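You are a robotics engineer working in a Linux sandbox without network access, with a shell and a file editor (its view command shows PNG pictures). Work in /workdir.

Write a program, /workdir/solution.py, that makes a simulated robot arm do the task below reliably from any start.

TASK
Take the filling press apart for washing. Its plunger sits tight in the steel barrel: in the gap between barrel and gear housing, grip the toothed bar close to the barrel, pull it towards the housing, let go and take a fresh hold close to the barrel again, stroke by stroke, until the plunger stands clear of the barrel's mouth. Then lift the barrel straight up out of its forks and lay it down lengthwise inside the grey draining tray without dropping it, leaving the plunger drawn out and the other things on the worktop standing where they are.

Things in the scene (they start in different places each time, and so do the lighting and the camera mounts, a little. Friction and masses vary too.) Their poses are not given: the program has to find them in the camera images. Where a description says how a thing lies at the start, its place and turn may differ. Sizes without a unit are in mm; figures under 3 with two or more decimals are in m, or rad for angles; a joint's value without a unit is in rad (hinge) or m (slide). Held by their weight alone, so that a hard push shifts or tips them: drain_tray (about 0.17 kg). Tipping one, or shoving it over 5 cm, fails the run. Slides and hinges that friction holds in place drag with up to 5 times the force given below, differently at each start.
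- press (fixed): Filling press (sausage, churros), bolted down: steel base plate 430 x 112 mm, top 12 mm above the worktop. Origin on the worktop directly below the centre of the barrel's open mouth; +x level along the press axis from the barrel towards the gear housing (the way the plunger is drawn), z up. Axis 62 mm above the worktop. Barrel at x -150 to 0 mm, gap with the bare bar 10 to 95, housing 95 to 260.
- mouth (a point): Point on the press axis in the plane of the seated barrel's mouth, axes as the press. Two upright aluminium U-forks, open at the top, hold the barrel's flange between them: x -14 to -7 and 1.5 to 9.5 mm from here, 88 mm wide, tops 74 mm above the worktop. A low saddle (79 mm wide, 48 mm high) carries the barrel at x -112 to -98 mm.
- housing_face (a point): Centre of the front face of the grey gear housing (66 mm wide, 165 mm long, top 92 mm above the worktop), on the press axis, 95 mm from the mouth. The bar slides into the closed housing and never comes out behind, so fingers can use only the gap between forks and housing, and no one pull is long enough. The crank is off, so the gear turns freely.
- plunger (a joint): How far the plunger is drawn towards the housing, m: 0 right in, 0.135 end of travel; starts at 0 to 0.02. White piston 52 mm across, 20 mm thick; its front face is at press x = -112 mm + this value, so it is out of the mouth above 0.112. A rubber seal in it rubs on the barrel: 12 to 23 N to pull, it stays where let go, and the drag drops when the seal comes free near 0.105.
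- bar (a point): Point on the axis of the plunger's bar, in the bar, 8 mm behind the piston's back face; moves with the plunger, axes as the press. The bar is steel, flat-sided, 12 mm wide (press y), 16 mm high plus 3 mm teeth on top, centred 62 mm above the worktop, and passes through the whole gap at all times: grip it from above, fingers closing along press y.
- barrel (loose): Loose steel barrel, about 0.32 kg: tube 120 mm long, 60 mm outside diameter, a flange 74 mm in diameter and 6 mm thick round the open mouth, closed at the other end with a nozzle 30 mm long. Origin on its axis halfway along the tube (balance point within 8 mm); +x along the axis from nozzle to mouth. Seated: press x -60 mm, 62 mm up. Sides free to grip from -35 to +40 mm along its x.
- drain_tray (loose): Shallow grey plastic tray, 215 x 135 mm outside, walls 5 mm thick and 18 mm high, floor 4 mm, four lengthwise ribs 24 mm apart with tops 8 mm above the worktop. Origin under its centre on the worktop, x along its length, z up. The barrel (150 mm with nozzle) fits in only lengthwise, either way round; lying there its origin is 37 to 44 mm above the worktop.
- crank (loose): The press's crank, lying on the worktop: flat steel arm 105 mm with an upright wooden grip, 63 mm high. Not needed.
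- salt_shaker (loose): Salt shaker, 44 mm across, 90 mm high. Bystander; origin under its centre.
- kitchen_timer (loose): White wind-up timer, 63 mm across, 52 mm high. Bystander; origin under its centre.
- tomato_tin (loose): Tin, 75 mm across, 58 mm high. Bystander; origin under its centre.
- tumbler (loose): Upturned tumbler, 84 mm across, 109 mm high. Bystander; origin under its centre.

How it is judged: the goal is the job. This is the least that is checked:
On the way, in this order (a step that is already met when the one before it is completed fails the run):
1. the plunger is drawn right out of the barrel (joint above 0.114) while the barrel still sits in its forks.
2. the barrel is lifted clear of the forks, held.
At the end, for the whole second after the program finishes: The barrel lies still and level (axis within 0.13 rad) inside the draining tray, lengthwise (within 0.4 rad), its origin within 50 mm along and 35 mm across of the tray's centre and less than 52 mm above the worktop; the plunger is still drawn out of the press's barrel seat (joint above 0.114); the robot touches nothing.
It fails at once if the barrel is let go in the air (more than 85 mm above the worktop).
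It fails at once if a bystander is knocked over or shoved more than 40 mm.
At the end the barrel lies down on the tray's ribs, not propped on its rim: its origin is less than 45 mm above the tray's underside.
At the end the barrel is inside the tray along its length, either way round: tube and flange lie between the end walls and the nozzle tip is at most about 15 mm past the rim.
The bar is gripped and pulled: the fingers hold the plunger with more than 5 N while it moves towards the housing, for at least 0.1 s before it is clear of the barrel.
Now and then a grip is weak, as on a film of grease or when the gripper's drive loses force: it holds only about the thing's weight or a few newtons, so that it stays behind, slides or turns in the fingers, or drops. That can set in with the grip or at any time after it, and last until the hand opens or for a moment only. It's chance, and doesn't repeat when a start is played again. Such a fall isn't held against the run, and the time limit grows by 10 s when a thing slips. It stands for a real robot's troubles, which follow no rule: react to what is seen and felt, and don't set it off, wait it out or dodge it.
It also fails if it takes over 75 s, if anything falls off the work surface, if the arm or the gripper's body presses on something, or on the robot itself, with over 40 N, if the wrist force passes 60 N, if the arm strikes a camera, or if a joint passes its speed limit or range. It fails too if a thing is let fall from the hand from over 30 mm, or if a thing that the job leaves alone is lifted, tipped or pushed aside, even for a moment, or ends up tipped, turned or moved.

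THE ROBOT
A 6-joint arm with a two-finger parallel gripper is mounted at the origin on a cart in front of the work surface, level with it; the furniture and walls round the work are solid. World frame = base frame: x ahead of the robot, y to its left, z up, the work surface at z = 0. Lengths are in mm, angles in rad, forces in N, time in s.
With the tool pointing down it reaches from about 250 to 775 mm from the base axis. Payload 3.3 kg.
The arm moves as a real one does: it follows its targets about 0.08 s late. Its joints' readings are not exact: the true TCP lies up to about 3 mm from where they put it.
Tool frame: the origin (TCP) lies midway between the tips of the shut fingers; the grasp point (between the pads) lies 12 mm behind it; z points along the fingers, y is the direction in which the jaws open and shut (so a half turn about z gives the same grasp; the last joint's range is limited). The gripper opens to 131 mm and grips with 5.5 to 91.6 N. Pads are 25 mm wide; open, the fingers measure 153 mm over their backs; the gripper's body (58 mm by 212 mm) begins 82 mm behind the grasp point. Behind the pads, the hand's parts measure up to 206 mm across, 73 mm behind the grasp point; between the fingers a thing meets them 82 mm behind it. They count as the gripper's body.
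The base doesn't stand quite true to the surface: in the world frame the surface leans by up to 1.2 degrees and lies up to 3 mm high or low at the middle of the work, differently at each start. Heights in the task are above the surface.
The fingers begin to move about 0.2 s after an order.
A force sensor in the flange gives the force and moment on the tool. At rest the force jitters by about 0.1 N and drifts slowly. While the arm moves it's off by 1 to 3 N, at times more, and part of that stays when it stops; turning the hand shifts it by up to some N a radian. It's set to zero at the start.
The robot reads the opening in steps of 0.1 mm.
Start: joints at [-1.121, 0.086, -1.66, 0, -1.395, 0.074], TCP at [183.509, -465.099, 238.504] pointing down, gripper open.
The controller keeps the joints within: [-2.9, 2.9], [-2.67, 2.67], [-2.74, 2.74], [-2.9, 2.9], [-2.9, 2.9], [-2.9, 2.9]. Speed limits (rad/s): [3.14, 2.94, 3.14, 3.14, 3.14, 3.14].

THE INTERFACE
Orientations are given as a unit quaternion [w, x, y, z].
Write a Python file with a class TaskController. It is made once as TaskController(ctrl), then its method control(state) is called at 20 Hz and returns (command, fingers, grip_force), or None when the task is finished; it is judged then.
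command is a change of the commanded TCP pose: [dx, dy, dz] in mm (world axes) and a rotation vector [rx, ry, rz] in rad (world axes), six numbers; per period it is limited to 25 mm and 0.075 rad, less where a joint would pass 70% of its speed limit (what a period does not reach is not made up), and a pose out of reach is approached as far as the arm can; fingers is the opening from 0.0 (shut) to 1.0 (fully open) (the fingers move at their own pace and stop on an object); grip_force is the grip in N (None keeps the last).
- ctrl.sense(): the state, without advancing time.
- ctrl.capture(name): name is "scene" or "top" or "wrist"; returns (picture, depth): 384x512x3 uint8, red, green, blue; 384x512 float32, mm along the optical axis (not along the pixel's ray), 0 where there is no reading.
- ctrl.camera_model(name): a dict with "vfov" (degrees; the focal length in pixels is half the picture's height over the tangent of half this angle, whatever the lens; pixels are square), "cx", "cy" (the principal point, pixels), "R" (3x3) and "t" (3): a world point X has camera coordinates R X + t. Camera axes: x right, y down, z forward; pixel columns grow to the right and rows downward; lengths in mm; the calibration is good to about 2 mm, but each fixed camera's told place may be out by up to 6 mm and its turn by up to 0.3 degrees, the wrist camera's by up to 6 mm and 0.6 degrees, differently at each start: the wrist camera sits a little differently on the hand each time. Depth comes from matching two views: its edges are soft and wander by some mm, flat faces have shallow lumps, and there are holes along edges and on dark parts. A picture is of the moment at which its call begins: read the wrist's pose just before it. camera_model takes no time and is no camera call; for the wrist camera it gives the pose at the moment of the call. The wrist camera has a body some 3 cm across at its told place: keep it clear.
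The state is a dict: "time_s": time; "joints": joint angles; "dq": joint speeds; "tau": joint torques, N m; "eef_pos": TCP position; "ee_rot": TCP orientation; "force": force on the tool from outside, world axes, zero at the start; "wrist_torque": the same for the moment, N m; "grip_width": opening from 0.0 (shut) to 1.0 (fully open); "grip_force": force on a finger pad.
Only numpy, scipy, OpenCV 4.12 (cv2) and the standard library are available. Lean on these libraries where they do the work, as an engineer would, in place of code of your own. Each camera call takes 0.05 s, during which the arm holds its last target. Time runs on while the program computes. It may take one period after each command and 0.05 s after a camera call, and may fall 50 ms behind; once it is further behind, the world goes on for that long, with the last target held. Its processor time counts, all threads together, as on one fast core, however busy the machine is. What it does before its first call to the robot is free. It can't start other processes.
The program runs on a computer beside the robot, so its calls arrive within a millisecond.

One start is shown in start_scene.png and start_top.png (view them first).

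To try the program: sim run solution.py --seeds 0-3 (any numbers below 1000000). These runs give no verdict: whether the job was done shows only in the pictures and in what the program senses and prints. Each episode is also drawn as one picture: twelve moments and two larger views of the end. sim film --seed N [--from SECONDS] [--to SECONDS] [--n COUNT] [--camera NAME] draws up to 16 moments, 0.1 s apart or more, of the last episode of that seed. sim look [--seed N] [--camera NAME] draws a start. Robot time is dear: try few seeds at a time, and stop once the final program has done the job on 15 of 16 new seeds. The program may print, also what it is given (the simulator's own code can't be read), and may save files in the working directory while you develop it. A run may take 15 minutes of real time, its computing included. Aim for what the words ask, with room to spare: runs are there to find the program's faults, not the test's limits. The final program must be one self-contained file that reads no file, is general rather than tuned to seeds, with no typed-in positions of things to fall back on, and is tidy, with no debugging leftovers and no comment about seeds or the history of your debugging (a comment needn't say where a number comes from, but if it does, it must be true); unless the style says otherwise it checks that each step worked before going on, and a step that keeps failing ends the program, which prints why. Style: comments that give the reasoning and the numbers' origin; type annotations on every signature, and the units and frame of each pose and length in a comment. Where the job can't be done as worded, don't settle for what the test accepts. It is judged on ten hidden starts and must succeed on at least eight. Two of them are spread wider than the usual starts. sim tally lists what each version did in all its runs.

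View /workdir/start_scene.png

View /workdir/start_top.png

```bash
cd /workdir; ls -la; sim --help; sim run --help; sim look --help; nproc; python3 -c "import matplotlib; print(matplotlib.__version__)"
```

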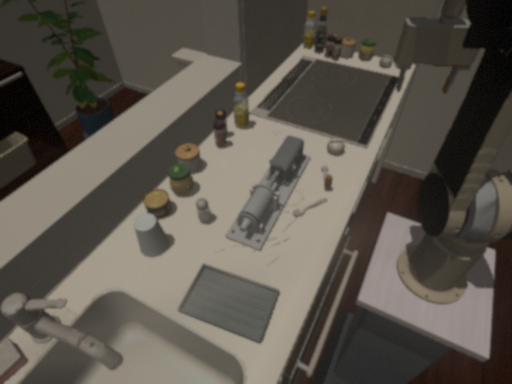

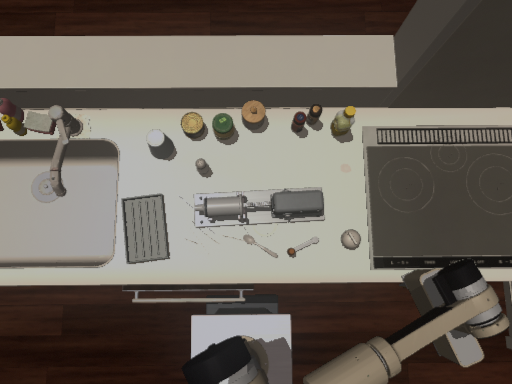

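```text
total 472
drwxr-xr-x  3 agent agent   4096 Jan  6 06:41 .
drwxr-xr-x 23 root  root    4096 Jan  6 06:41 ..
drwxr-xr-x  2 agent agent   4096 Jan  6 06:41 pics
-rw-r--r--  1 agent agent 269024 Jan  1  1970 start_scene.png
-rw-r--r--  1 agent agent 200218 Jan  1  1970 start_top.png
usage: sim [-h] {run,look,film,tally} ...

positional arguments:
  {run,look,film,tally}

options:
  -h, --help            show this help message and exit
usage: sim run [-h] [--seeds SEEDS] [--film] program

positional arguments:
  program

options:
  -h, --help     show this help message and exit
  --seeds SEEDS
  --film
usage: sim look [-h] [--seed SEED] [--camera CAMERA]

options:
  -h, --help       show this help message and exit
  --seed SEED
  --camera CAMERA
4
Traceback (most recent call last):
  File "<string>", line 1, in <module>
    import matplotlib; print(matplotlib.__version__)
    ^^^^^^^^^^^^^^^^^
ModuleNotFoundError: No module named 'matplotlib'
```

```bash
cd /workdir; for s in 0 1 2 3 4 5 6 7; do sim look --seed $s --camera top; done; sim look --seed 0 --camera wrist; ls pics
```

```text
picture: /workdir/pics/look_1.png
picture: /workdir/pics/look_2.png
picture: /workdir/pics/look_3.png
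picture: /workdir/pics/look_4.png
picture: /workdir/pics/look_5.png
picture: /workdir/pics/look_6.png
picture: /workdir/pics/look_7.png
picture: /workdir/pics/look_8.png
picture: /workdir/pics/look_9.png
look_1.png
look_2.png
look_3.png
look_4.png
look_5.png
look_6.png
look_7.png
look_8.png
look_9.png
```

```bash
cd /workdir; python3 -c "
import cv2,numpy as np
im=[cv2.imread(f'pics/look_{i}.png') for i in range(1,10)]
print([i.shape for i in im])
cv2.imwrite('m.png',np.vstack([np.hstack(im[i*3:i*3+3]) for i in range(3)]))"
```

View /workdir/m.png

```text
[(384, 512, 3), (384, 512, 3), (384, 512, 3), (384, 512, 3), (384, 512, 3), (384, 512, 3), (384, 512, 3), (384, 512, 3), (384, 512, 3)]
```

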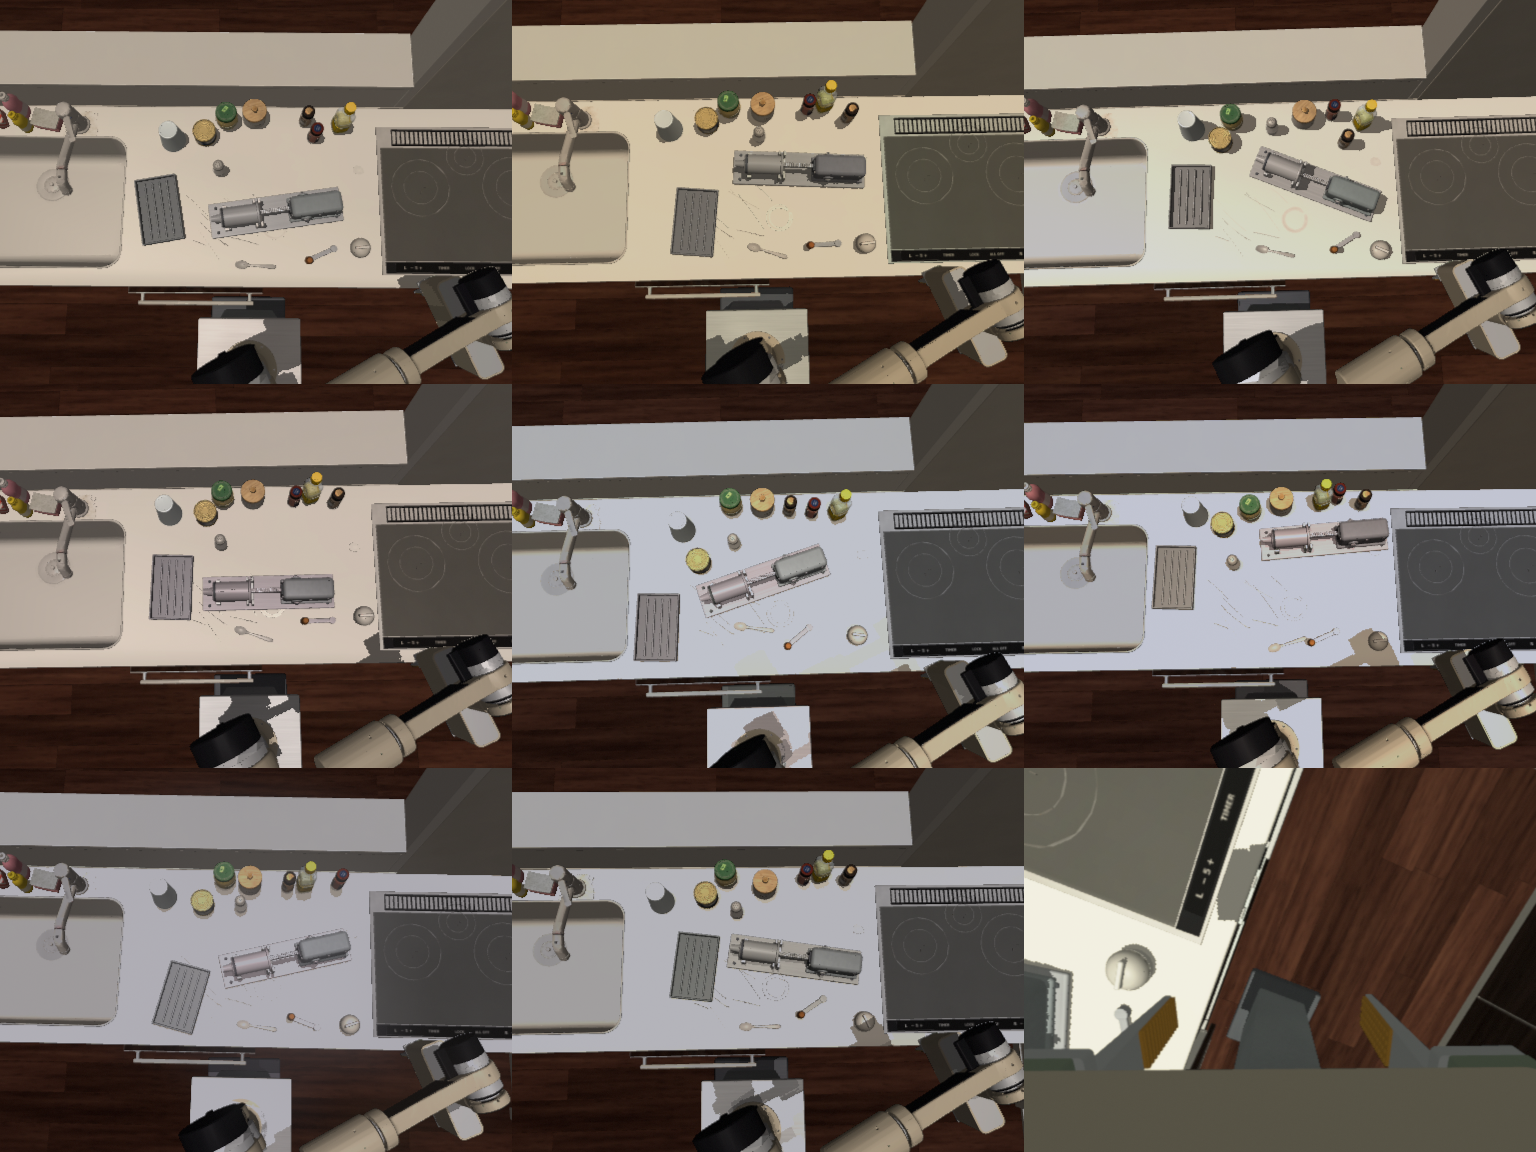

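```bash
cd /workdir; mkdir -p data; cat > probe.py <<'E'
import numpy as np, pickle, time, os
from scipy.spatial.transform import Rotation as Rot
def rot(s):
    q=s['ee_rot']; return Rot.from_quat([q[1],q[2],q[3],q[0]])
class TaskController:
    def __init__(s,ctrl):
        s.c=ctrl; s.g=s.run(); s.n=len(os.listdir('data'))
    def control(s,st):
        s.st=st
        return next(s.g,None)
    def snap(s,name):
        st=s.c.sense(); m=s.c.camera_model(name); p,d=s.c.capture(name)
        return dict(st=st,m=m,p=p,d=d)
    def run(s):
        D={n:s.snap(n) for n in('top','scene','wrist')}
        print(s.st); print(rot(s.st).as_matrix().round(3))
        for n in D: print(n,D[n]['m'])
        R=rot(s.st).as_matrix(); m=D['wrist']['m']
        print('cam in tool',R.T@(-np.array(m['R']).T@m['t']-s.st['eef_pos']), (R.T@np.array(m['R']).T).round(3))
        pickle.dump(D,open(f'data/d{s.n}.pkl','wb'))
        yield np.zeros(6),1.0,None
E
sim run probe.py --seeds 0
```

```text
seed 0: ran (1.5 s)
  peaks (forces smoothed over 0.04 s; joint_speed as a share of its limit): {'wrist_N': 0.02, 'joint_speed': 0.0}
  printed:
    {'time_s': 0.0, 'joints': array([-1.12100900e+00,  8.64845998e-02, -1.66076877e+00,  1.19936096e-04,
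           -1.39520557e+00,  7.39679014e-02]), 'dq': array([ 0.00120227, -0.00082357, -0.00267115, -0.00124479, -0.00247415,
           -0.00028006]), 'tau': array([-1.33860744e-01, -2.81933812e+01,  1.91768000e+01, -9.98158894e-01,
            3.83035631e-02,  2.85223193e-03]), 'eef_pos': array([ 183.44611577, -464.88370414,  238.08870535]), 'ee_rot': array([-2.67676674e-04,  8.26745151e-01, -5.62576453e-01, -3.45614553e-04]), 'force': array([0., 0., 0.]), 'wrist_torque': array([-6.27189659e-05, -8.82475888e-04,  5.33818842e-04]), 'grip_force': 0.0, 'grip_width': 0.9998932764140877}
    [[ 0.367 -0.93  -0.   ]
     [-0.93  -0.367  0.001]
     [-0.001 -0.    -1.   ]]
    top {'vfov': 49.162504918034024, 'cx': 247.68424302667938, 'cy': 194.668901737112, 'R': array([[ 0.00259405, -0.99995806, -0.00878394],
           [-0.98454582, -0.00101572, -0.17512425],
           [ 0.17510798,  0.00910248, -0.98450716]]), 't': array([   4.85689903,  538.3155453 , 1290.24753584])}
    scene {'vfov': 59.81272036427839, 'cx': 256.758980909404, 'cy': 192.0024091568074, 'R': array([[-0.89106859, -0.45334786, -0.02173663],
           [-0.31808611,  0.65793615, -0.68259889],
           [ 0.32375606, -0.60132832, -0.7304699 ]]), 't': array([436.82214141, 220.89775031, 883.74932412])}
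    wrist {'vfov': 69.62303699623455, 'cx': 254.07025254947666, 'cy': 194.72194772053464, 'R': array([[-9.30532486e-01, -3.66209348e-01,  7.21712286e-05],
           [-3.51568039e-01,  8.93384271e-01,  2.79757858e-01],
           [-1.02514420e-01,  2.60298402e-01, -9.60070589e-01]]), 't': array([ -9.09417964, 443.24223031, 568.64084832])}
    cam in tool [  84.68775709    9.5851687  -183.92129585] [[-0.001 -0.96  -0.279]
     [ 1.    -0.001 -0.   ]
     [-0.    -0.279  0.96 ]]
seed 0 drawn, picture: /workdir/pics/film_1_0.png
1 run
```

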